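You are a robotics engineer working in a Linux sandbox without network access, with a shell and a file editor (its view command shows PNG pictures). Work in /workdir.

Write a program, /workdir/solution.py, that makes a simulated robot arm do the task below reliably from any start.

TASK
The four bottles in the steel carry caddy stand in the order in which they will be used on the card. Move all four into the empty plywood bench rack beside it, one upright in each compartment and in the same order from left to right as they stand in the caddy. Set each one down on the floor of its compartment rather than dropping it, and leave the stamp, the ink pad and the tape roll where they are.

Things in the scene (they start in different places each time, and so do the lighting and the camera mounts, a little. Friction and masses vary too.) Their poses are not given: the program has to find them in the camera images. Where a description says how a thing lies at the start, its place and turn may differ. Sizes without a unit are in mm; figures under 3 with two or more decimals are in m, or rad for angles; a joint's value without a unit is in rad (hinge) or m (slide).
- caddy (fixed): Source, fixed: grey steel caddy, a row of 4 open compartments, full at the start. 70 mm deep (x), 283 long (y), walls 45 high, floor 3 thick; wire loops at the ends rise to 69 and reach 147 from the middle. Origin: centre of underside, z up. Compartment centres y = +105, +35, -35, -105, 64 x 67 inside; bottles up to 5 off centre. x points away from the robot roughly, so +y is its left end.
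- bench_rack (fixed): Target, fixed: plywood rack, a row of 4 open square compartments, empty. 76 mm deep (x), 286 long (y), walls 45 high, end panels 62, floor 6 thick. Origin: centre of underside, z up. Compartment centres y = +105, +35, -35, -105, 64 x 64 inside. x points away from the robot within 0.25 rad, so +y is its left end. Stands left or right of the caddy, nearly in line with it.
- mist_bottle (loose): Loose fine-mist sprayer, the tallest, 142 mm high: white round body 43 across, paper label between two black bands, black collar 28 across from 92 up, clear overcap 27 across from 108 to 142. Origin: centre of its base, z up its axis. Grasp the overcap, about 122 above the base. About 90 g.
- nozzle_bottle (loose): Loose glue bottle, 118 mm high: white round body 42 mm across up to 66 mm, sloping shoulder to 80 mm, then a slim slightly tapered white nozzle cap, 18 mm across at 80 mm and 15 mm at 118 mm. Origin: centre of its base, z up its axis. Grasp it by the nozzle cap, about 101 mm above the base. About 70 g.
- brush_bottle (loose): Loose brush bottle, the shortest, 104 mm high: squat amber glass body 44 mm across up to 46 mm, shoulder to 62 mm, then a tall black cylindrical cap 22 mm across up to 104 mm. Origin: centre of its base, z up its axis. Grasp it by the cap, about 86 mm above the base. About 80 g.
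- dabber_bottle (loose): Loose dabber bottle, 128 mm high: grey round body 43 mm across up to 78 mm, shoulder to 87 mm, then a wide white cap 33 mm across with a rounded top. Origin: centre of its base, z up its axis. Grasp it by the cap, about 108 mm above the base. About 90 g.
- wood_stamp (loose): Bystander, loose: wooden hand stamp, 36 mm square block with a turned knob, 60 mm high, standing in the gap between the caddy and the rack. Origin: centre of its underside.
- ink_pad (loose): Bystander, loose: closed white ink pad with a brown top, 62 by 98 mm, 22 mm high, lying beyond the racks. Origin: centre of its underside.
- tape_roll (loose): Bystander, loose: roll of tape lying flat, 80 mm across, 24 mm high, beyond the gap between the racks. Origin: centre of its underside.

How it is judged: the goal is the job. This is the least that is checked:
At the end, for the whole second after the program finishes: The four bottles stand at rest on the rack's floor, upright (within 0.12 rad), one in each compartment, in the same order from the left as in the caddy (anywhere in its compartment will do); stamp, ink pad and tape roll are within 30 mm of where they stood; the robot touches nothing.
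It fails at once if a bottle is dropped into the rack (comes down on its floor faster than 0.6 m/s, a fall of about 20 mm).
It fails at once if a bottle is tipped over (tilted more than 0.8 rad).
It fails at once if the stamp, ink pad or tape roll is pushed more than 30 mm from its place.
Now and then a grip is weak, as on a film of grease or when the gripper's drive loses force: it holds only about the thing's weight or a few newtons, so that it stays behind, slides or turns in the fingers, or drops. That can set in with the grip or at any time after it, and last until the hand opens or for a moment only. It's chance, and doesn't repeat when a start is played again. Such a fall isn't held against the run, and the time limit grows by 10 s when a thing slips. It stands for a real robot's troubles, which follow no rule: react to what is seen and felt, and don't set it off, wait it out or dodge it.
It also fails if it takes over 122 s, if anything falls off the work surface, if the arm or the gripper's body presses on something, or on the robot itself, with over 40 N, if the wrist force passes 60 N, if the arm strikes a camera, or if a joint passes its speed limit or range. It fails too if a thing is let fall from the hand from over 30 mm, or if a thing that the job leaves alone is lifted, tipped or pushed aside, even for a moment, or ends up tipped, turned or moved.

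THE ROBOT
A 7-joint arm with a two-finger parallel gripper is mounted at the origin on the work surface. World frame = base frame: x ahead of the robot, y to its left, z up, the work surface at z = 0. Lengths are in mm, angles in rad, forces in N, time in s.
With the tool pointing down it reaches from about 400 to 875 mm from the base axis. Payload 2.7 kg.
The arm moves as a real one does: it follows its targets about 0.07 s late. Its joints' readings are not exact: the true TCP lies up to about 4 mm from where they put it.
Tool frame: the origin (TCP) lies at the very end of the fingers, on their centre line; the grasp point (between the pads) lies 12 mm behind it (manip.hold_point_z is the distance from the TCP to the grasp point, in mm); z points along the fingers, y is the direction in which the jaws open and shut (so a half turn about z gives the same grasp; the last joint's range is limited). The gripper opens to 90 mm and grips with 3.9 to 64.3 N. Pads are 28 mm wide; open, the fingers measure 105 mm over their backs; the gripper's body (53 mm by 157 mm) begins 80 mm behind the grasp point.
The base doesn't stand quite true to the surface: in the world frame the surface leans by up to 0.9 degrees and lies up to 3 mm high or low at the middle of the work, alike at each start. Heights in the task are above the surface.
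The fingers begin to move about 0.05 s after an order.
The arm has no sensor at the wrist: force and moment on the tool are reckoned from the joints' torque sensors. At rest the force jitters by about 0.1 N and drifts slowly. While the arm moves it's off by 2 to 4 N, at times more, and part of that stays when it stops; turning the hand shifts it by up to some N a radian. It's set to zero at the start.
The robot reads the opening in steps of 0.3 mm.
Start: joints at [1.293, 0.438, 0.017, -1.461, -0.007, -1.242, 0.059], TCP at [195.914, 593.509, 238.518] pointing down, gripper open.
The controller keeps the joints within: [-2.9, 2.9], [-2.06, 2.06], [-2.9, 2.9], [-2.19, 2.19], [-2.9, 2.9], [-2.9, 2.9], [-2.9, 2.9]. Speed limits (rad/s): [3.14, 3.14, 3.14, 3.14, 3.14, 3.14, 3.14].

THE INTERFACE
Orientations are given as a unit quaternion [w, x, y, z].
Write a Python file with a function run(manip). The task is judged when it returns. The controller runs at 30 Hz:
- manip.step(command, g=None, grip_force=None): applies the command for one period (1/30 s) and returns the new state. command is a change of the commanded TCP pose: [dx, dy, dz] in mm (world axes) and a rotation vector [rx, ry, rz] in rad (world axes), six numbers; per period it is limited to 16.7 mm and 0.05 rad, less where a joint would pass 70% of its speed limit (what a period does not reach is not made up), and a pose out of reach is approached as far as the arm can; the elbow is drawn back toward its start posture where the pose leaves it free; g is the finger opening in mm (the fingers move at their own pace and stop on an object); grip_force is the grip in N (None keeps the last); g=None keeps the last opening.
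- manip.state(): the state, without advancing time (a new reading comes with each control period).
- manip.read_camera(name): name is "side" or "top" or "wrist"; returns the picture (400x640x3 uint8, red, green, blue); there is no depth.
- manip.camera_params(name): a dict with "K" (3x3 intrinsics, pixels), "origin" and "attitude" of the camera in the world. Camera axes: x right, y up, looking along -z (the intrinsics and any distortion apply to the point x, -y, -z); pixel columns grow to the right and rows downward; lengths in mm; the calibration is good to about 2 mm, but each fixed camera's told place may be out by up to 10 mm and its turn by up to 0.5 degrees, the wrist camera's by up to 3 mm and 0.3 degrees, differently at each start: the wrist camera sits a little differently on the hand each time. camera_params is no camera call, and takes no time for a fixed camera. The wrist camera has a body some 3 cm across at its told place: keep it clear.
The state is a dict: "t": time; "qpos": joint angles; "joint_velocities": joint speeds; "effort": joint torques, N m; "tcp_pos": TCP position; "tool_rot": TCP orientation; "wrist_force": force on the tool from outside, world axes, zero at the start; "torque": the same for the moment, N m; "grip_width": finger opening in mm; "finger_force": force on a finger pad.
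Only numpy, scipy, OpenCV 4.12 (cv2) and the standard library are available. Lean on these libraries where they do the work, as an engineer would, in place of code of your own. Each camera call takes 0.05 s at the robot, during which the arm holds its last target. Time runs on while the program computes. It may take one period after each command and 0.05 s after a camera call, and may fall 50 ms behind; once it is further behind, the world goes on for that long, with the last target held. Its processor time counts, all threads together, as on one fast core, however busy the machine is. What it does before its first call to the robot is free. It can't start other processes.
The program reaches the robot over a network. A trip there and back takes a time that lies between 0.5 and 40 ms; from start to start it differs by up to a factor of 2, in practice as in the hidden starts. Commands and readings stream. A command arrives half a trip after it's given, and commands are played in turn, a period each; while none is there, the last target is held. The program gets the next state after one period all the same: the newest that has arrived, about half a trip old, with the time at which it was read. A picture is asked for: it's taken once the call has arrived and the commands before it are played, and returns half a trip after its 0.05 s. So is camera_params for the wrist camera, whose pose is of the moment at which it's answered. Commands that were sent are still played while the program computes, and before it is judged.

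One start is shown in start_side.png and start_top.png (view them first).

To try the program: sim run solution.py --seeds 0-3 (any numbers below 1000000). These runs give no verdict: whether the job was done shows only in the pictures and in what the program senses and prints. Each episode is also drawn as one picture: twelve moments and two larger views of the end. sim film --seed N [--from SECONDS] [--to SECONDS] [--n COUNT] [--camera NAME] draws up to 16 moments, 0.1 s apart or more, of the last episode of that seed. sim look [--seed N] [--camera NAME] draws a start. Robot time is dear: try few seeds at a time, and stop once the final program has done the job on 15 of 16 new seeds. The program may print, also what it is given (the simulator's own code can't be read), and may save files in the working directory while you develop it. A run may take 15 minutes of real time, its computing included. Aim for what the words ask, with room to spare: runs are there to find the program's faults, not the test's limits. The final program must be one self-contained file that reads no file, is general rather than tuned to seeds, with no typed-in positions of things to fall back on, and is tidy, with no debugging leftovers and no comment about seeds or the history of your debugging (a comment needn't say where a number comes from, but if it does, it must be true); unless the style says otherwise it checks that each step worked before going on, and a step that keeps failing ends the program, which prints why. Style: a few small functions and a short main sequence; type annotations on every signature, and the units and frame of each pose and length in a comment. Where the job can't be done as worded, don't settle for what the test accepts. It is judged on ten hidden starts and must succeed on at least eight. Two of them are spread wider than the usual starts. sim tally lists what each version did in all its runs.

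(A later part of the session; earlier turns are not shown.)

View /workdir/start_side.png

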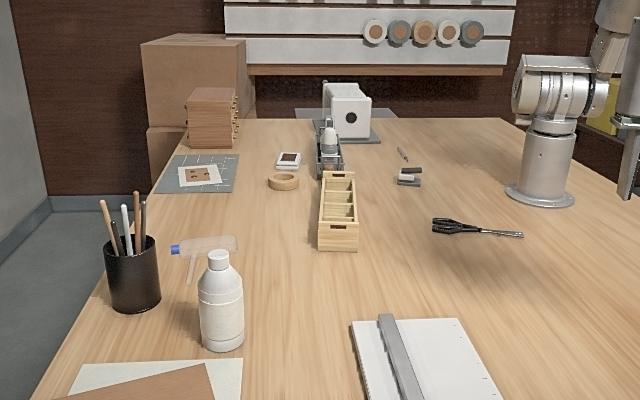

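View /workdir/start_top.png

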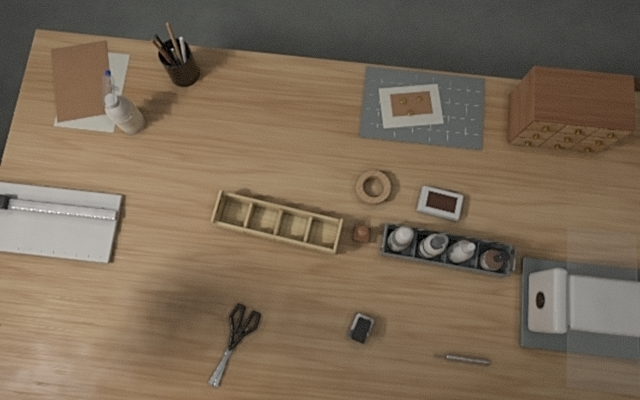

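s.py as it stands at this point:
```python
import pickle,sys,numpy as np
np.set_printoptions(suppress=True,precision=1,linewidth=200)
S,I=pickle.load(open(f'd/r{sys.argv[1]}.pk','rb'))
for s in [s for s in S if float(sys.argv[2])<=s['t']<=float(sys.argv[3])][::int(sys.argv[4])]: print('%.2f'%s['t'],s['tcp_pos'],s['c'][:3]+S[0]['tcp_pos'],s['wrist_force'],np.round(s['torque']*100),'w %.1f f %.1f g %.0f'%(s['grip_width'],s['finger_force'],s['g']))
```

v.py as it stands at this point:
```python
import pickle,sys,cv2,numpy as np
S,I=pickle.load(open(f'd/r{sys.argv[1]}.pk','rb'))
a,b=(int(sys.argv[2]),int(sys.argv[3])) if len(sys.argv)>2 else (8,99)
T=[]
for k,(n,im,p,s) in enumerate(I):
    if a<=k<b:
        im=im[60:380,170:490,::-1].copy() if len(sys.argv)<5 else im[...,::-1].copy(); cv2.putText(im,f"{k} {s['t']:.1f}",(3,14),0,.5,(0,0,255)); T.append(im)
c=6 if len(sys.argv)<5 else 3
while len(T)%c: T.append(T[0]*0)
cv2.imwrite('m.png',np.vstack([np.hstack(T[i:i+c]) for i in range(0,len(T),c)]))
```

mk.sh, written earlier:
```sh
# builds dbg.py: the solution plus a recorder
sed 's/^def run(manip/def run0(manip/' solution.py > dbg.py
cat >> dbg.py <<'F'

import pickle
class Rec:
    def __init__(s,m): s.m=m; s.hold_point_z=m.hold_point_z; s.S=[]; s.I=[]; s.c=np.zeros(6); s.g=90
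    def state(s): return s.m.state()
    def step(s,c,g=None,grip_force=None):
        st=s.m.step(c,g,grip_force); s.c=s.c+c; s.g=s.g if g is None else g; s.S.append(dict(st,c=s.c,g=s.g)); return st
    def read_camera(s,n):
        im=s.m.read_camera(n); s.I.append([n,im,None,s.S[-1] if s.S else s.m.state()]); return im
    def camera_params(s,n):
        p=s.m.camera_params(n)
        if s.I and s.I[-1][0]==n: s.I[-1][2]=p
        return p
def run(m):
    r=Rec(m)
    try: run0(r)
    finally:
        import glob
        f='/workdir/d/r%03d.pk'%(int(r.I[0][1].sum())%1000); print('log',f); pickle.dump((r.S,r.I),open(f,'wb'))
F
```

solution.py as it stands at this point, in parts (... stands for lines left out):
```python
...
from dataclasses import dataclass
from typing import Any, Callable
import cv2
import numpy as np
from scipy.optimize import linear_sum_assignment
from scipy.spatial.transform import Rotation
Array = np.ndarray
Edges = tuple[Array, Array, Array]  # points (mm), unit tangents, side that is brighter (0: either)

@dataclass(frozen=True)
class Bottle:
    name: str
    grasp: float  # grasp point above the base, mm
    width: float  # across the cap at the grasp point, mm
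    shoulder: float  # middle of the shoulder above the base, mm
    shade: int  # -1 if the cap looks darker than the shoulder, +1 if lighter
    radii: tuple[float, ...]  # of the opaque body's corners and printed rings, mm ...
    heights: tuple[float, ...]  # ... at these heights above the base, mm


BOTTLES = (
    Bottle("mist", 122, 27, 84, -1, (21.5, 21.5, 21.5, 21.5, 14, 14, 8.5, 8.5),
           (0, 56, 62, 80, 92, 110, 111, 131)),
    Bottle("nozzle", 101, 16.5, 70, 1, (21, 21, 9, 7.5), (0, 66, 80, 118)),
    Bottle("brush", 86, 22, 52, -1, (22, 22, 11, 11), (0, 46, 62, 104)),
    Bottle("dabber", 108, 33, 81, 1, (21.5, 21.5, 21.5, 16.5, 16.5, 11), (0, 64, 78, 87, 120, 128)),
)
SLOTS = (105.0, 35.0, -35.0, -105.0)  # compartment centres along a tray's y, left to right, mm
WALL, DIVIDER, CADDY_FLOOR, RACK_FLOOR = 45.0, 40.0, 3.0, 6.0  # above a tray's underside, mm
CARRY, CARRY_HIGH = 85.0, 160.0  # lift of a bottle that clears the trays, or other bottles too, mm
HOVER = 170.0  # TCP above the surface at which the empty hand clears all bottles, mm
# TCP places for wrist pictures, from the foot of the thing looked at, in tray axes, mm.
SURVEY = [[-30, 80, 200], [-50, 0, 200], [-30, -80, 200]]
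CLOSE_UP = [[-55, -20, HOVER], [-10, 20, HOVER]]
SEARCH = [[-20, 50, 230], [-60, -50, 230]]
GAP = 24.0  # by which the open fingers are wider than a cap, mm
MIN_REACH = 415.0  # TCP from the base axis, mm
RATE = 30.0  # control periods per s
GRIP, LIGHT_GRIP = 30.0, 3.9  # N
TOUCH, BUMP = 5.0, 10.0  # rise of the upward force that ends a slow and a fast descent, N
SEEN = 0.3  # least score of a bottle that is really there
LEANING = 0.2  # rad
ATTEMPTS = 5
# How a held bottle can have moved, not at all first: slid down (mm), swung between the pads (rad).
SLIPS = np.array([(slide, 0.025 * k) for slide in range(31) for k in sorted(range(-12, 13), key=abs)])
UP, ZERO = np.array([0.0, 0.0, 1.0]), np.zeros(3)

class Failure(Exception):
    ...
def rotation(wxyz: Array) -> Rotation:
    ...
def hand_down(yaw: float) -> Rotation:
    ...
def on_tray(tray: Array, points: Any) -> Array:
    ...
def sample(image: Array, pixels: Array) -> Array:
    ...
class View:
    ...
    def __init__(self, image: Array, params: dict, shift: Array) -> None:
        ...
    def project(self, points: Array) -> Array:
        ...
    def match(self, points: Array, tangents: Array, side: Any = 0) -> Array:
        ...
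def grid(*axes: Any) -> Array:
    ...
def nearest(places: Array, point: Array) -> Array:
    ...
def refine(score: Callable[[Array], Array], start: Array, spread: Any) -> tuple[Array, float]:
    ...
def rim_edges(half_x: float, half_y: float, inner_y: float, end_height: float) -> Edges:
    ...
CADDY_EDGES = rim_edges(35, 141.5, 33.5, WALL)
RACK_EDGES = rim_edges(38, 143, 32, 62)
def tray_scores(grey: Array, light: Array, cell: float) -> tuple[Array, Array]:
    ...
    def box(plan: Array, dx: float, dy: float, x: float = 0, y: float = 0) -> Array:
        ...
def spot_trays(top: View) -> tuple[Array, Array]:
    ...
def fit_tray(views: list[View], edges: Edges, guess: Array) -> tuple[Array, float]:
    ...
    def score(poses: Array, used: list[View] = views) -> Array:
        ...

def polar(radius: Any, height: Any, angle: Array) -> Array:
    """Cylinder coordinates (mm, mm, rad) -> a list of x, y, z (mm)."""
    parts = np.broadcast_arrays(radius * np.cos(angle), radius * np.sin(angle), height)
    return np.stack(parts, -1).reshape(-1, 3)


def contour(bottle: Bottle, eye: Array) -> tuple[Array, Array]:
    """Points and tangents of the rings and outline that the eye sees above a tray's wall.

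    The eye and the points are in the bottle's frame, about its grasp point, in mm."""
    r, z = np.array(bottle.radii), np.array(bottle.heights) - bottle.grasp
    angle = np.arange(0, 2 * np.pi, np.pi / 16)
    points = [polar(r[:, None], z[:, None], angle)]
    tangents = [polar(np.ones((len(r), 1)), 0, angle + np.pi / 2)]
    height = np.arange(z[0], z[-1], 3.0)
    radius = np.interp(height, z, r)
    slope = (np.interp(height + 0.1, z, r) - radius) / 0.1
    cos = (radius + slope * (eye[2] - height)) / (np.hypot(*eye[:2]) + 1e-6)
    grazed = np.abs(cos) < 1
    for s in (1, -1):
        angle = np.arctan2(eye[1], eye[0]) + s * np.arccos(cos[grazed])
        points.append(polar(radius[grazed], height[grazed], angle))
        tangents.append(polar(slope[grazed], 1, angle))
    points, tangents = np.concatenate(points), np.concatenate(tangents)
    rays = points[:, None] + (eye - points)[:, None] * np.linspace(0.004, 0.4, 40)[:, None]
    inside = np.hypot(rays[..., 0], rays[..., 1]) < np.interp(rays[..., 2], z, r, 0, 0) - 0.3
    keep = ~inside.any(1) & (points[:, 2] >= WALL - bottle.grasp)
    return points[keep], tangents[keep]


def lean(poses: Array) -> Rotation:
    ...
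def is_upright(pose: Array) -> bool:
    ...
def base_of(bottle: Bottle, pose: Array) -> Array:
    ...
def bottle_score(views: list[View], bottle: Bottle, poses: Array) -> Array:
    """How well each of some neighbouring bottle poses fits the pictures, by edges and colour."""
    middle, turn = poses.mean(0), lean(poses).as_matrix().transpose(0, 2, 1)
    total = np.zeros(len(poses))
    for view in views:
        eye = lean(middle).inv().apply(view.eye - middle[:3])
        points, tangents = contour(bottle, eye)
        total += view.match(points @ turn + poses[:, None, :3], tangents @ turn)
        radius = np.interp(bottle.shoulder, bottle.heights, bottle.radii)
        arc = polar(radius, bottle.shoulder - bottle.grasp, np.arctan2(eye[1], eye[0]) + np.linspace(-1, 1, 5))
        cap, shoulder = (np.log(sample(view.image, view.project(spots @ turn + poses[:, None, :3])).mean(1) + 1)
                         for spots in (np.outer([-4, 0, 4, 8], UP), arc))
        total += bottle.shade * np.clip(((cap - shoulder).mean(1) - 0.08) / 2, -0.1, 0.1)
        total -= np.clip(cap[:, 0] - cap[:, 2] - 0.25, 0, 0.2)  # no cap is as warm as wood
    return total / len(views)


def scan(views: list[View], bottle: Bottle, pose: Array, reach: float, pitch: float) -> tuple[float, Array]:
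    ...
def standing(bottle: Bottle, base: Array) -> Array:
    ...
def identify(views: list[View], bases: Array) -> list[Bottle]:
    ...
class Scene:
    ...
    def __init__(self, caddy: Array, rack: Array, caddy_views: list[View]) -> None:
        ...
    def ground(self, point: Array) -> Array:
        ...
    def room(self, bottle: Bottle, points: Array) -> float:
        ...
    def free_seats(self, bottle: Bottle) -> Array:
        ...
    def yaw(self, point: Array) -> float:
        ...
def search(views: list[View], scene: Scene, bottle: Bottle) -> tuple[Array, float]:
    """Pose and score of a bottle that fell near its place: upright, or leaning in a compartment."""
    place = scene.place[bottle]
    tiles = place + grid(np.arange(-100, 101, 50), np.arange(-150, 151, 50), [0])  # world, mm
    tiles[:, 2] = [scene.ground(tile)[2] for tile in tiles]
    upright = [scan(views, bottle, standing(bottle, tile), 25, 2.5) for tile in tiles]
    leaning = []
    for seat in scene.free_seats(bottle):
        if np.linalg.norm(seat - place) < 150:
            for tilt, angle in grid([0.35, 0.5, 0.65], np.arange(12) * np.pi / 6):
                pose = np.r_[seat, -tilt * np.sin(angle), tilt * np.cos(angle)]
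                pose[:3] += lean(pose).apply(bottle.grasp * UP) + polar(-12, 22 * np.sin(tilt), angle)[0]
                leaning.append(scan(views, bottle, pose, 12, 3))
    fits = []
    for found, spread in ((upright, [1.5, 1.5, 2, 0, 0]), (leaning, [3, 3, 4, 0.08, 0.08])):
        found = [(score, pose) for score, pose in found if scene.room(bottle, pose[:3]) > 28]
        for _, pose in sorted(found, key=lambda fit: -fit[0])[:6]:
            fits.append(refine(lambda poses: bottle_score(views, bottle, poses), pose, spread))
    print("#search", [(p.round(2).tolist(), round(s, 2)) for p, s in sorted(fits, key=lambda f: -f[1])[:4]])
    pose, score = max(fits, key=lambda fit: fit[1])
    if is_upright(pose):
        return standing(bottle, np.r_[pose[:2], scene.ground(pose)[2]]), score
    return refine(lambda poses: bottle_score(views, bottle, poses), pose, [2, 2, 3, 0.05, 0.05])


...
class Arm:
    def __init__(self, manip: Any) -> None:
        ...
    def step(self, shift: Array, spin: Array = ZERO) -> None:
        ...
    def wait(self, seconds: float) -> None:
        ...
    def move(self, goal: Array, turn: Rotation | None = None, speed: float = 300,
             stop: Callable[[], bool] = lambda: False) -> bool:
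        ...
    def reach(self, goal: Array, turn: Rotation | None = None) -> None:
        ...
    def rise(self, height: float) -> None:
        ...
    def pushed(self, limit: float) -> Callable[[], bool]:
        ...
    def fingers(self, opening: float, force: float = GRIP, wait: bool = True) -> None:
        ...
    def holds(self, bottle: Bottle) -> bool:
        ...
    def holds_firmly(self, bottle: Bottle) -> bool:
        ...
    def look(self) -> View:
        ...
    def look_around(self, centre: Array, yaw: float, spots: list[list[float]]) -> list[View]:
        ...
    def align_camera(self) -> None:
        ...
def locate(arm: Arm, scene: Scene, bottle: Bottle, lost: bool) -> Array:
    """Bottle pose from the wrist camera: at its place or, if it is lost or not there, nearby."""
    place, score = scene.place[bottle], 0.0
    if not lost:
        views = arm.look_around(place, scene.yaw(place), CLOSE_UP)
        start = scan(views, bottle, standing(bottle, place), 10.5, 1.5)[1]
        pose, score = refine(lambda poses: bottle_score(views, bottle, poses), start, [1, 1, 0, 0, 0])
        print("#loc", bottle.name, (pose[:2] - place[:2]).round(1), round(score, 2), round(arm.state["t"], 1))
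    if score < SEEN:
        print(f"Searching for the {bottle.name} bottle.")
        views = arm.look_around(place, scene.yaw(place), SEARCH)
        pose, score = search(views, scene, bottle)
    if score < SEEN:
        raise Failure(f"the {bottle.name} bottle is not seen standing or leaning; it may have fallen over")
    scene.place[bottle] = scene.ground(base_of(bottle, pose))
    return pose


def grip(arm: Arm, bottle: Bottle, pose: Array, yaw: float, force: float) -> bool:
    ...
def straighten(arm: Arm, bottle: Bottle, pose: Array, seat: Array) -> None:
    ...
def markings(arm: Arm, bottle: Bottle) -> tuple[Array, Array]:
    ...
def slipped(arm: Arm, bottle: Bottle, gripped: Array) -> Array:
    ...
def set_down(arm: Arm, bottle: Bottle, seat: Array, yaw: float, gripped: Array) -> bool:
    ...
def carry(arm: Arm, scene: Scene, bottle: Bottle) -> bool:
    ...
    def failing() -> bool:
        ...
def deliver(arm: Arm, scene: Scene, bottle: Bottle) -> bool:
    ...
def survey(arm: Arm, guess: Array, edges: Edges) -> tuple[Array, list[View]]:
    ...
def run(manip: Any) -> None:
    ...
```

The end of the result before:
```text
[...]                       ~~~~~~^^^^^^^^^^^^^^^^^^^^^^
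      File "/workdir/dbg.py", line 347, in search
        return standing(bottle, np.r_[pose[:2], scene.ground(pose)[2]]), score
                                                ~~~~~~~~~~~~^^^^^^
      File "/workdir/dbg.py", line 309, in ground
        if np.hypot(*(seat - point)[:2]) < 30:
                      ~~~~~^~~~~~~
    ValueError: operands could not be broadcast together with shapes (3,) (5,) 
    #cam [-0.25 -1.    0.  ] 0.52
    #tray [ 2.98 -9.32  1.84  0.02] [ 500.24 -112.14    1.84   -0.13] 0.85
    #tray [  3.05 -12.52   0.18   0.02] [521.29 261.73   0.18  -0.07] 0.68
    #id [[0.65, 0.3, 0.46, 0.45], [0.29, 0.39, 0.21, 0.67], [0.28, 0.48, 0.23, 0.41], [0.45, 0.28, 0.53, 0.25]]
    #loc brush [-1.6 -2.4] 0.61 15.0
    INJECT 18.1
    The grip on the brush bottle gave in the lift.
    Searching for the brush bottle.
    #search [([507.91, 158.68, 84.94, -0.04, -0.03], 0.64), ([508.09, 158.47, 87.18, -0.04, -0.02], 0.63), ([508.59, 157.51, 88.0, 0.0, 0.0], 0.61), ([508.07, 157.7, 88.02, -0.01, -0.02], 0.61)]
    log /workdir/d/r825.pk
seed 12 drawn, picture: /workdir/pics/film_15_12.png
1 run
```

```bash
cd /workdir; sed -i 's/scene.ground(pose)\[2\]/scene.ground(pose[:3])[2]/' solution.py
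sh mk.sh "{1:(4,8),3:(40,1),5:(200,1)}"; sim run dbg.py --seeds 12 | cut -c1-260
```

```text
seed 12: ran (120.8 s, 4.85 s of it while the program computed)
  peaks (forces smoothed over 0.04 s; joint_speed as a share of its limit): {'wrist_N': 14.76, 'joint_speed': 0.2}
  printed:
    #cam [-0.5 -1.   0. ] 0.54
    #tray [ 2.74 -9.31  1.87  0.02] [ 499.99 -112.12    1.87   -0.13] 0.85
    #tray [  2.78 -12.51   0.13   0.02] [521.01 261.75   0.13  -0.07] 0.68
    #id [[0.65, 0.3, 0.46, 0.45], [0.3, 0.39, 0.2, 0.67], [0.28, 0.49, 0.22, 0.42], [0.45, 0.29, 0.53, 0.26]]
    #loc brush [-1.7 -2.4] 0.6 15.1
    INJECT 18.2
    The grip on the brush bottle gave in the lift.
    Searching for the brush bottle.
    #search [([507.76, 158.1, 89.51, -0.02, -0.02], 0.61), ([507.27, 159.21, 85.93, -0.06, -0.03], 0.61), ([507.69, 158.24, 88.57, -0.02, -0.02], 0.61), ([508.03, 157.79, 88.29, 0.0, 0.0], 0.6)]
    #hand 0.0 0.0 0.91 0.91 30
    #hand 0.0 0.0 0.88 0.88 30
    #touch [ 0.5  0.3 -3.1] 33.4
    #loc brush [ 1.2 -0.5] 0.6 36.9
    The brush bottle stands in the rack, 1.3 mm off centre.
    #loc nozzle [-1.6  2.5] 0.61 40.4
    INJECT 43.6
    The grip on the nozzle bottle gave in the lift.
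    #hand 0.0 0.0 0.93 0.93 30
    #touch [0.4 0.5 0.4] 46.3
    #loc nozzle [1.  0.2] 0.59 49.7
    The grip on the nozzle bottle gave in the lift.
    Searching for the nozzle bottle.
    #search [([524.98, 222.94, 105.67, 0.0, 0.0], 0.58), ([521.78, 220.18, 106.73, -0.14, 0.24], 0.51), ([523.47, 218.99, 105.24, 0.17, -0.07], 0.38), ([532.2, 214.41, 105.19, 0.29, 0.19], 0.35)]
    #hand 0.0 0.0 0.88 0.88 30
    INJECT 63.2
    The grip on the nozzle bottle gave on the way.
    #hand 0.0 0.0 0.64 0.64 30
    #touch [ 0.5  0.7 -2.6] 66.4
    #loc nozzle [0.7 0.8] 0.6 69.7
    #hand 0.0 0.0 0.9 0.9 30
    #hand 0.0 0.0 0.83 0.83 30
    #touch [ 0.3  0.6 -0.3] 77.6
    #loc nozzle [0.6 0.1] 0.61 80.9
    The nozzle bottle stands in the rack, 0.6 mm off centre.
    #loc dabber [5.1 0.7] 0.73 84.4
    #hand 0.0 0.0 0.85 0.85 30
    #hand 0.0 0.0 0.8 0.8 30
    #touch [ 0.6  0.5 -3. ] 93.2
    #loc dabber [0.8 0.6] 0.72 96.6
    The dabber bottle stands in the rack, 1.0 mm off centre.
    #loc mist [5.8 3.3] 0.72 100.4
    #hand 0.0 0.0 0.93 0.93 30
    #hand 0.0 0.0 0.8 0.8 30
    #touch [ 0.6  0.6 -3. ] 109.0
    #loc mist [0.6 1.2] 0.69 112.3
    The mist bottle stands in the rack, 1.3 mm off centre.
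    #loc brush [0.1 0.3] 0.6 115.1
    The brush bottle stands in the rack, 0.3 mm off centre.
    #loc nozzle [0.5 0.1] 0.62 117.2
    The nozzle bottle stands in the rack, 0.6 mm off centre.
    #loc dabber [0.6 0.5] 0.69 119.2
    The dabber bottle stands in the rack, 0.8 mm off centre.
    Done, from the left: mist, dabber, nozzle, brush
    log /workdir/d/r825.pk
seed 12 drawn, picture: /workdir/pics/film_16_12.png
1 run
```

```bash
cd /workdir; python3 s.py 825 51.8 54 3 | cut -c1-28,80-; python3 s.py 825 63.1 63.7 1 | cut -c1-28,80-; sh mk.sh "{1:(50,2),3:(200,2),5:(60,3)}"; sim run dbg.py --seeds 13 | cut -c1-200
```

```text
51.82 [519.6 226.6  93.7] [5 w 40.4 f 0.0 g 40
51.92 [519.7 226.7  93. ] [5 w 40.4 f 0.0 g 40
52.02 [519.7 226.7  93. ] [5 w 39.1 f 0.0 g 0
52.12 [519.7 226.7  93. ] [5 w 29.4 f 0.0 g 0
52.22 [519.7 226.7  93. ] [5 w 17.7 f 0.1 g 0
52.32 [519.6 226.8  93. ] [5 w 15.8 f 29.9 g 0
52.50 [519.4 227.3  93. ] [5 w 15.8 f 29.9 g 0
52.60 [519.3 227.3  93. ] [5 w 15.8 f 29.9 g 0
52.70 [515.9 225.8  97.2] [5 w 15.8 f 29.9 g 0
52.80 [516.4 226.5 109.9] [5 w 15.8 f 29.9 g 0
52.90 [517.8 227.8 126.3] [5 w 15.8 f 29.9 g 0
53.00 [518.2 228.4 142.2] [5 w 15.8 f 29.9 g 0
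53.10 [518.  228.6 156.5] [5 w 15.8 f 29.9 g 0
53.20 [518.1 228.8 168.5] [5 w 15.8 f 29.9 g 0
53.30 [518.6 228.4 176.5] [5 w 15.8 f 29.9 g 0
53.40 [518.8 228.1 179.1] [5 w 15.2 f 7.5 g 0
53.50 [518.7 227.9 179.1] [5 w 3.3 f 0.0 g 40
53.60 [518.8 227.8 179.1] [5 w 10.5 f 0.0 g 40
53.70 [518.8 227.7 179.1] [5 w 22.2 f 0.0 g 40
53.80 [518.8 227.6 179.1] [5 w 34.1 f 0.0 g 40
53.90 [518.8 227.6 179.2] [5 w 39.6 f 0.0 g 40
54.00 [518.9 227.6 179.2] [5 w 40.4 f 0.0 g 40
63.11 [508.9  71.8 181.3] [5 w 15.8 f 29.9 g 0
63.14 [508.3  62.  181.4] [5 w 15.8 f 29.9 g 0
63.17 [507.8  52.2 181.5] [5 w 15.8 f 29.9 g 0
63.21 [507.1  42.3 181.7] [5 w 15.8 f 29.9 g 0
63.24 [506.5  32.5 181.8] [5 w 15.8 f 29.9 g 0
63.27 [506.   22.7 181.9] [5 w 15.8 f 29.9 g 0
63.31 [505.3  12.9 182.1] [5 w 16.6 f 0.9 g 0
63.34 [504.8   3.2 182.2] [5 w 16.1 f 23.4 g 0
63.38 [504.2  -5.9 182.3] [5 w 15.8 f 29.9 g 0
63.41 [503.9 -11.7 182.4] [5 w 15.8 f 29.9 g 0
63.44 [503.8 -14.2 182.5] [5 w 15.8 f 29.9 g 0
63.48 [503.7 -14.3 182.4] [5 w 15.8 f 29.9 g 0
63.51 [504.1 -13.9 182.5] [5 w 15.8 f 29.9 g 0
63.54 [505.3 -13.7 182.8] [5 w 15.8 f 29.9 g 0
63.58 [507.3 -13.6 183.2] [5 w 15.8 f 29.9 g 0
63.61 [509.5 -13.4 183.5] [5 w 15.8 f 29.9 g 0
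63.64 [511.5 -12.8 183.7] [5 w 15.8 f 29.9 g 0
63.67 [512.9 -11.9 183.6] [5 w 15.8 f 29.9 g 0
seed 13: ran (62.59 s, 6.44 s of it while the program computed)
  peaks (forces smoothed over 0.04 s; joint_speed as a share of its limit): {'wrist_N': 1.6, 'joint_speed': 0.31}
  printed:
    #cam [ 0.25 -3.    0.  ] 0.57
    #tray [-13.76 -12.84   0.92   0.02] [ 461.54 -207.4     0.92   -0.13] 0.8
    #tray [-10.86 -16.19   2.17   0.01] [460.58 179.07   2.17  -0.05] 0.57
    #id [[0.28, 0.23, 0.44, 0.2], [0.6, 0.2, 0.43, 0.39], [0.25, 0.34, 0.17, 0.67], [0.24, 0.59, 0.21, 0.44]]
    #loc nozzle [-1.2  1.6] 0.57 15.2
    INJECT 18.6
    The grip on the nozzle bottle gave in the lift.
    Searching for the nozzle bottle.
    #search [([455.59, 64.53, 111.42, 0.08, -0.22], 0.37), ([456.41, 64.64, 115.13, 0.03, -0.23], 0.36), ([444.08, 67.46, 111.85, 0.16, -0.36], 0.34), ([443.72, 67.43, 110.87, 0.16, -0.37], 0.34)]
    #loc nozzle [13. -8.] 0.29 30.0
    Searching for the nozzle bottle.
    #search [([463.06, 71.67, 111.33, 0.16, -0.23], 0.38), ([443.88, 67.52, 111.18, 0.16, -0.37], 0.33), ([442.24, 67.84, 106.96, 0.15, -0.42], 0.33), ([440.39, 68.1, 106.7, 0.18, -0.32], 0.33)]
    #loc nozzle [-11.4  -4.4] 0.29 41.0
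    Searching for the nozzle bottle.
    #search [([444.97, 68.8, 112.03, 0.16, -0.32], 0.36), ([444.73, 68.99, 111.0, 0.16, -0.32], 0.36), ([444.82, 69.06, 111.14, 0.16, -0.32], 0.36), ([450.23, 71.49, 106.52, 0.13, -0.17], 0.33)]
    #loc nozzle [13. -8.] 0.3 51.3
    No firm grip on the nozzle bottle.
    #loc nozzle [14.7 -7.2] 0.3 57.6
    Searching for the nozzle bottle.
    #search [([460.29, 72.27, 104.05, 0.18, -0.15], 0.35), ([443.39, 67.42, 111.16, 0.16, -0.35], 0.34), ([440.8, 67.93, 106.62, 0.17, -0.28], 0.34), ([454.79, 65.37, 109.25, -0.05, -0.35], 0.31)]
    Stopped: the nozzle bottle is not in its compartment after 5 grips
    log /workdir/d/r311.pk
seed 13 drawn, picture: /workdir/pics/film_17_13.png
1 run
```

```bash
cd /workdir; python3 v.py 311 9 21 f; sim film --seed 13 --from 18.5 --to 19.6 --n 12 --camera wrist
```

View /workdir/m.png

```text
picture: /workdir/pics/part_2_13.png
```

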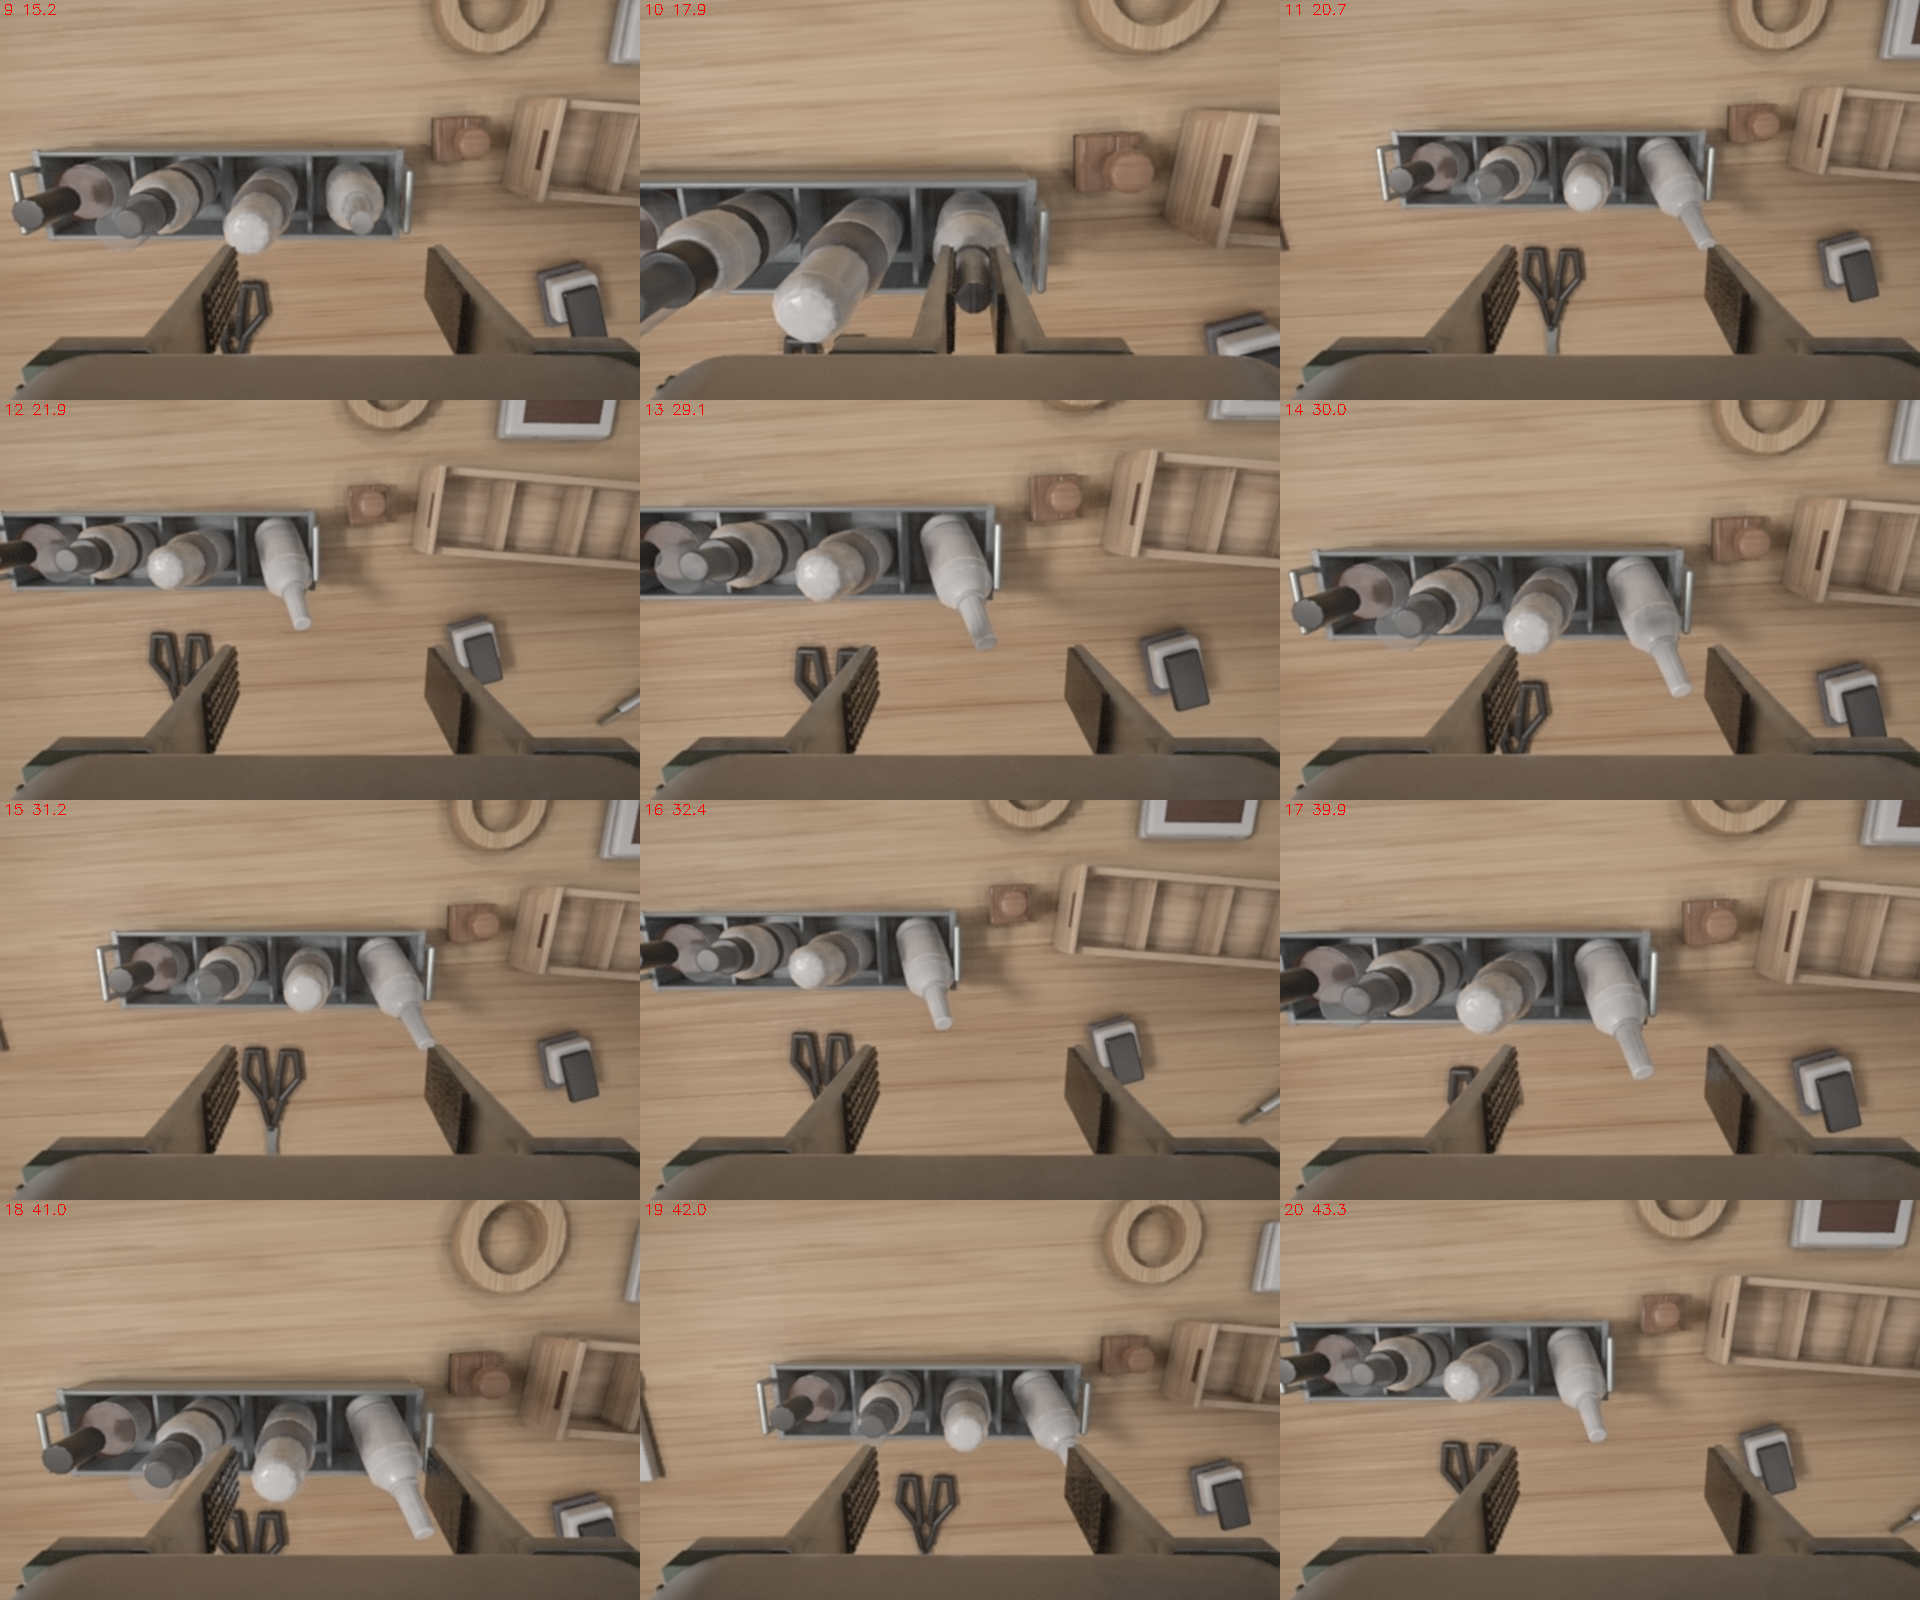

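```bash
cd /workdir; cat > t3.py <<'E'
exec(open('t.py').read().split("for f in")[0])
import io,contextlib
def load(f):
  S,I=pickle.load(open(f'd/r{f}.pk','rb'))
  with contextlib.redirect_stdout(io.StringIO()):
    a0=Arm(M(I[1])); a0.align_camera()
    def A(k): a=Arm(M(I[k])); a.camera_shift=a0.camera_shift; return a.look()
    cad,rack=spot_trays(View(I[0][1],I[0][2],ZERO)); V=[A(k) for k in (5,6,7)]
    cad,_=fit_tray(V,CADDY_EDGES,cad); rack,_=fit_tray([A(k) for k in (2,3,4)],RACK_EDGES,rack)
    return Scene(cad,rack,V),A,I
if __name__=='__main__':
 out=[]
 for f,j,ks in (('311',1,(11,12)),('311',1,(19,20)),('346',1,(20,21)),('346',2,(14,15))):
  sc,A,I=load(f); b=BOTTLES[j]; V=[A(k) for k in ks]; seat=sc.place[b]
  t=time.process_time(); p,s=search(V,sc,b); print(f,(p[:3]-seat).round(1),p[3:].round(2),s,time.process_time()-t)
  if f=='311':
    r=[]
    for x in (-50,-60,-70):
      for z in (75,85,95):
        for y in (-10,-20):
          r.append(refine(lambda P:bottle_score(V,b,P),np.r_[seat+[x,y,z],.2,-.7],[4,4,4,.08,.08]))
    q,s=max(r,key=lambda a:a[1]); print('  best',(q[:3]-seat).round(1),q[3:].round(2),s, (base_of(b,q)-seat).round(1))
  for k,v in zip(ks,V):
    im=cv2.resize(I[k][1][...,::-1],None,fx=3,fy=3)
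    for pp,c in ((p,(0,0,255)),(q,(0,255,0)))[:1+(f=='311')]:
      for u in v.project(lean(pp).apply(contour(b,lean(pp).inv().apply(v.eye-pp[:3]))[0])+pp[:3]): cv2.circle(im,tuple(((u+.5)*3).astype(int)),1,c,-1)
    out.append(cv2.getRectSubPix(im,(400,450),tuple(map(float,v.project(seat+60*UP)*3+[0,40]))))
 cv2.imwrite('m.png',np.vstack([np.hstack(out[:4]),np.hstack(out[4:])]))
E
python3 t3.py | grep -v '^#'
```

View /workdir/m.png

```text
311 [  0.2  -9.9 107.3] [ 0.09 -0.22] 0.37381249030259267 1.6302921959999996
  best [-42.8 -21.7  94.7] [ 0.24 -0.58] 0.38070244827606403 [12.2  0.5 12.9]
311 [-10.5  -5.4 106.1] [ 0.16 -0.32] 0.3602088630707734 1.7094622049999995
  best [-22.9 -13.   82.4] [ 0.16 -0.42] 0.25165888114453955 [18.   2.6 -8.7]
346 [-38.3  36.   94.4] [-0.36 -0.52] 0.40247378896261227 1.7556332800000014
346 [37.8 -4.3 83.3] [0.07 0.68] 0.6237756096358256 1.5067019679999998
```

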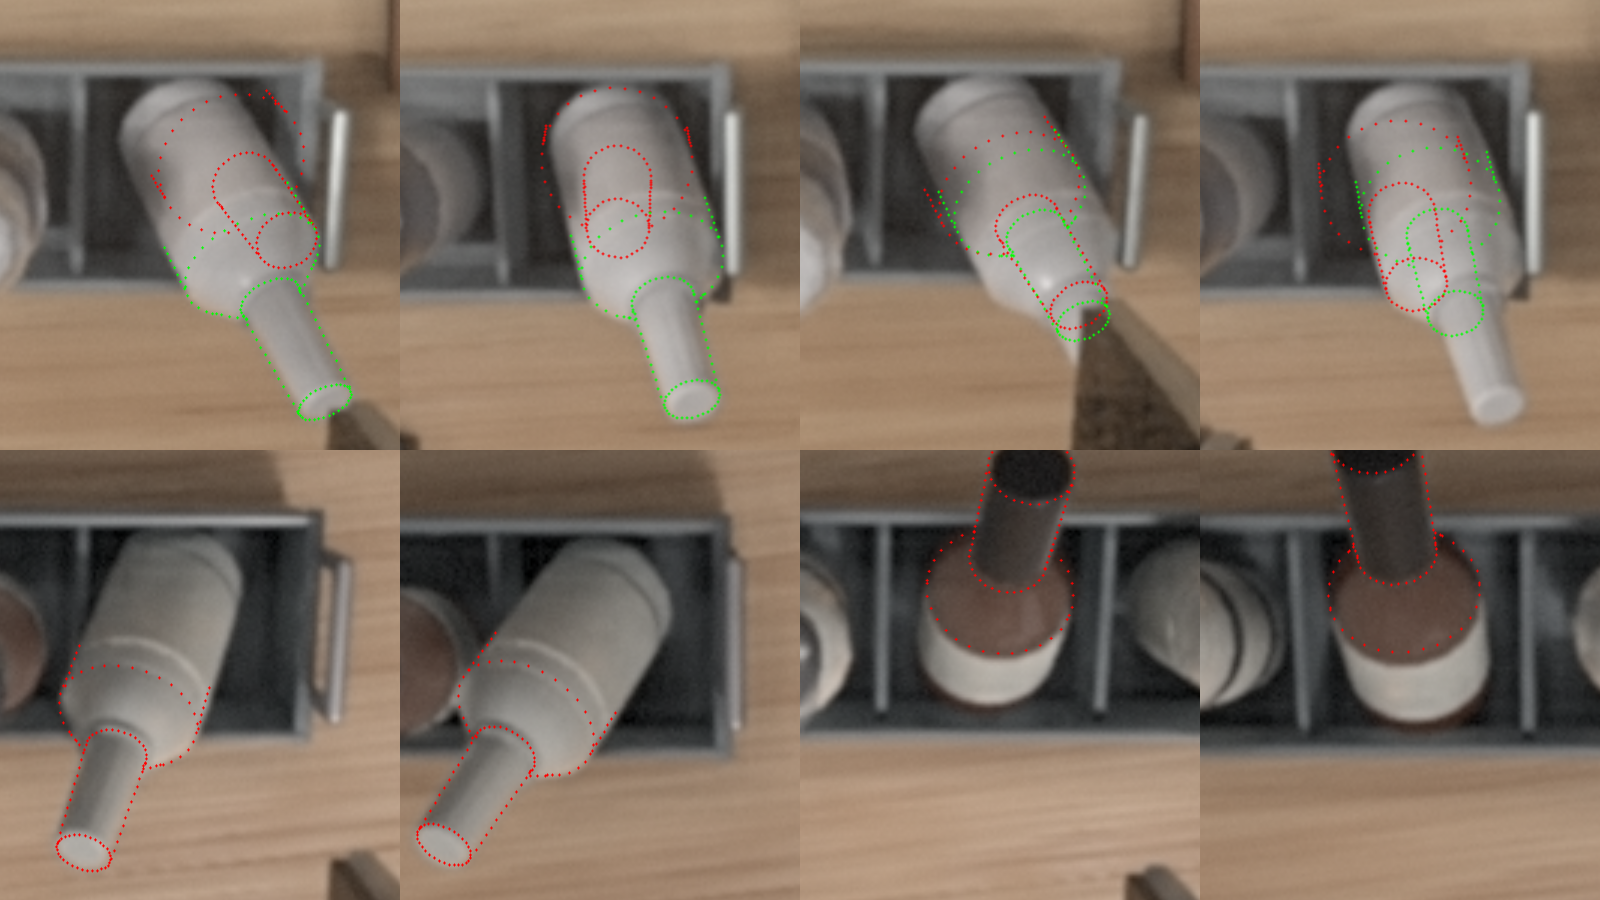

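```bash
cd /workdir; python3 - <<'E'
s=open('solution.py').read()
def R(a,b):
    global s
    assert a in s,a
    s=s.replace(a,b)
R("    shade: int  # -1 if the cap looks darker than the shoulder, +1 if lighter\n","    contrast: tuple[float, float]  # range of log(brightness of the cap / of the shoulder)\n")
a=s.index("BOTTLES = ("); b=s.index("SLOTS =")
s=s[:a]+'''BOTTLES = (
    Bottle("mist", 122, 27, 84, (-2, -0.15), (21.5, 21.5, 21.5, 21.5, 14, 14, 8.5, 8.5),
           (0, 56, 62, 80, 92, 110, 111, 131)),
    Bottle("nozzle", 101, 16.5, 70, (-0.1, 2), (21, 21, 9, 7.5), (0, 66, 80, 118)),
    Bottle("brush", 86, 22, 52, (-2, -0.2), (22, 22, 11, 11), (0, 46, 62, 104)),
    Bottle("dabber", 108, 33, 81, (0.25, 2), (21.5, 21.5, 21.5, 16.5, 16.5, 11),
           (0, 64, 78, 87, 120, 128)),
)
'''+s[b:]
R('''        total += bottle.shade * np.clip(((cap - shoulder).mean(1) - 0.08) / 2, -0.1, 0.1)
''','''        contrast = (cap - shoulder).mean(1)
        total += 0.1 - np.minimum(np.abs(contrast - np.clip(contrast, *bottle.contrast)) / 2, 0.2)
''')
R('''def contour(bottle: Bottle, eye: Array) -> tuple[Array, Array]:
    """Points and tangents of the rings and outline that the eye sees above a tray's wall.
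''','''def contour(bottle: Bottle, eye: Array, lowest: float) -> tuple[Array, Array]:
    """Points and tangents of the rings and outline that the eye sees, from lowest (mm over the base) up.
''')
R("points[:, 2] >= WALL - bottle.grasp","points[:, 2] >= lowest - bottle.grasp")
R("contour(bottle, eye)\n","contour(bottle, eye, WALL if is_upright(middle) else 0)\n")
R("grid([0.35, 0.5, 0.65], np.arange(12) * np.pi / 6)","grid([0.4, 0.55, 0.7], np.arange(20) * np.pi / 10)")
R("    if score < SEEN:\n        print(f\"Searching","    if score < SURE:\n        print(f\"Searching")
R("SEEN = 0.3  # least score of a bottle that is really there","SEEN, SURE = 0.35, 0.45  # least score of a bottle that is there, and of one that needs no search")
open('solution.py','w').write(s)
t=open('t3.py').read()
t=t.replace("pp[:3]))[0])+pp","pp[:3]),0)[0])+pp").replace("if f=='311':","if 0:").replace("((p,(0,0,255)),(q,(0,255,0)))[:1+(f=='311')]","((p,(0,0,255)),)")
t+='''
 for f,j,ks,d in (('311',1,(15,16),None),('382',0,(12,13),4+3),('825',2,(11,12),None),('945',3,(12,13),4)):
  sc,A,I=load(f); b=BOTTLES[j]
  if d: sc.place[b]=sc.seats[d]
  p,s=search([A(k) for k in ks],sc,b); print(f,p.round(2),s)
 sc,A,I=load('311'); b=BOTTLES[1]
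 for ks in ((8,9),(13,14),(17,18)): print(scan([A(k) for k in ks],b,standing(b,sc.place[b]),10.5,1.5)[0])
 for f in ['914','246','676','841','138','897','968','945','382','825','311','346']:
  sc,A,I=load(f); identify([A(k) for k in (5,6,7)],sc.seats[:4])
'''
open('t3.py','w').write(t)
E
python3 t3.py | cut -c1-230
```

View /workdir/m.png

```text
#search [([412.86, 52.45, 101.56, 0.23, -0.57], 0.62), ([412.81, 52.42, 100.66, 0.24, -0.57], 0.62), ([412.7, 52.39, 100.84, 0.23, -0.56], 0.62), ([413.55, 52.61, 105.37, 0.23, -0.55], 0.61)]
311 [-42.5 -21.8  95.5] [ 0.23 -0.57] 0.6195269177923441 1.951704271
#search [([433.84, 60.0, 100.69, 0.14, -0.29], 0.44), ([429.95, 60.25, 93.52, 0.11, -0.28], 0.44), ([434.45, 59.99, 102.91, 0.14, -0.27], 0.43), ([422.61, 58.25, 91.6, 0.13, -0.37], 0.43)]
311 [-23.5 -13.2  89. ] [ 0.09 -0.25] 0.4415973903388779 1.9886101390000004
#search [([479.06, -166.58, 95.01, -0.38, -0.52], 0.66), ([479.0, -166.56, 94.99, -0.38, -0.52], 0.66), ([486.91, -170.16, 96.61, -0.33, -0.41], 0.49), ([487.14, -174.53, 101.94, -0.27, -0.41], 0.49)]
346 [-38.4  36.5  94. ] [-0.38 -0.52] 0.6572925052287724 1.9440449750000006
#search [([561.95, -137.73, 86.84, 0.06, 0.64], 0.67), ([561.91, -137.65, 86.71, 0.06, 0.64], 0.67), ([561.99, -137.68, 86.49, 0.06, 0.64], 0.67), ([561.98, -137.63, 86.54, 0.06, 0.64], 0.67)]
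346 [37.2 -4.3 85.7] [0.06 0.64] 0.6712153776954168 1.8095873230000006
#search [([412.51, 52.44, 100.42, 0.23, -0.56], 0.62), ([412.7, 52.41, 101.33, 0.23, -0.56], 0.62), ([412.26, 52.35, 99.65, 0.23, -0.57], 0.62), ([422.92, 56.26, 102.45, 0.18, -0.42], 0.51)]
311 [412.58  52.39 100.49   0.23  -0.56] 0.6219080734305686
#search [([513.06, 40.95, 124.37, 0.0, 0.0], 0.61), ([512.62, 40.47, 121.72, 0.04, -0.03], 0.6), ([510.49, 37.5, 120.36, 0.11, -0.09], 0.47), ([517.46, 39.44, 109.84, 0.83, 0.04], 0.29)]
382 [513.06  40.95 126.6    0.     0.  ] 0.6059324204661991
#search [([507.47, 158.02, 88.23, -0.02, -0.03], 0.61), ([507.74, 158.17, 87.66, -0.02, -0.01], 0.61), ([508.03, 157.79, 88.29, 0.0, 0.0], 0.6), ([510.56, 159.91, 92.82, 0.08, -0.11], 0.55)]
825 [507.47 158.02  89.13   0.     0.  ] 0.610441991028795
#search [([559.39, -103.36, 104.02, 0.28, 0.19], 0.27), ([572.71, -120.15, 127.78, -0.27, 0.2], 0.27), ([559.3, -103.29, 105.38, 0.3, 0.19], 0.26), ([567.99, -152.47, 105.96, 0.41, 0.22], 0.24)]
945 [ 558.26 -105.5    97.43    0.32    0.19] 0.29629187385474354
0.6223844937531543
0.28113939108601915
0.3238585991161472
#id [[0.22, 0.56, 0.19, 0.4], [0.23, 0.33, 0.2, 0.64], [0.64, 0.36, 0.42, 0.41], [0.38, 0.32, 0.58, 0.29]]
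#id [[0.22, 0.33, 0.13, 0.61], [0.38, 0.32, 0.59, 0.14], [0.68, 0.3, 0.55, 0.35], [0.26, 0.65, 0.2, 0.43]]
#id [[0.64, 0.35, 0.42, 0.43], [0.42, 0.34, 0.64, 0.19], [0.24, 0.31, 0.14, 0.55], [0.2, 0.49, 0.16, 0.38]]
#id [[0.24, 0.63, 0.22, 0.41], [0.34, 0.27, 0.63, 0.21], [0.62, 0.33, 0.49, 0.45], [0.3, 0.37, 0.18, 0.53]]
#id [[0.37, 0.27, 0.51, 0.25], [0.26, 0.54, 0.18, 0.45], [0.25, 0.34, 0.16, 0.62], [0.62, 0.35, 0.41, 0.41]]
#id [[0.61, 0.29, 0.47, 0.34], [0.34, 0.38, 0.22, 0.67], [0.27, 0.65, 0.27, 0.38], [0.42, 0.23, 0.52, 0.23]]
#id [[0.23, 0.62, 0.24, 0.36], [0.24, 0.3, 0.15, 0.62], [0.62, 0.37, 0.45, 0.45], [0.42, 0.33, 0.57, 0.25]]
#id [[0.22, 0.28, 0.34, 0.17], [0.64, 0.35, 0.4, 0.39], [0.26, 0.53, 0.27, 0.35], [0.24, 0.31, 0.19, 0.52]]
#id [[0.65, 0.37, 0.47, 0.38], [0.23, 0.33, 0.19, 0.64], [0.41, 0.32, 0.55, 0.24], [0.26, 0.62, 0.21, 0.36]]
#id [[0.65, 0.32, 0.46, 0.47], [0.3, 0.39, 0.18, 0.67], [0.27, 0.53, 0.19, 0.42], [0.45, 0.37, 0.53, 0.26]]
#id [[0.27, 0.33, 0.42, 0.21], [0.6, 0.32, 0.42, 0.4], [0.25, 0.34, 0.17, 0.67], [0.23, 0.63, 0.17, 0.44]]
#id [[0.25, 0.34, 0.21, 0.65], [0.63, 0.39, 0.53, 0.48], [0.42, 0.35, 0.62, 0.21], [0.22, 0.53, 0.22, 0.39]]
```

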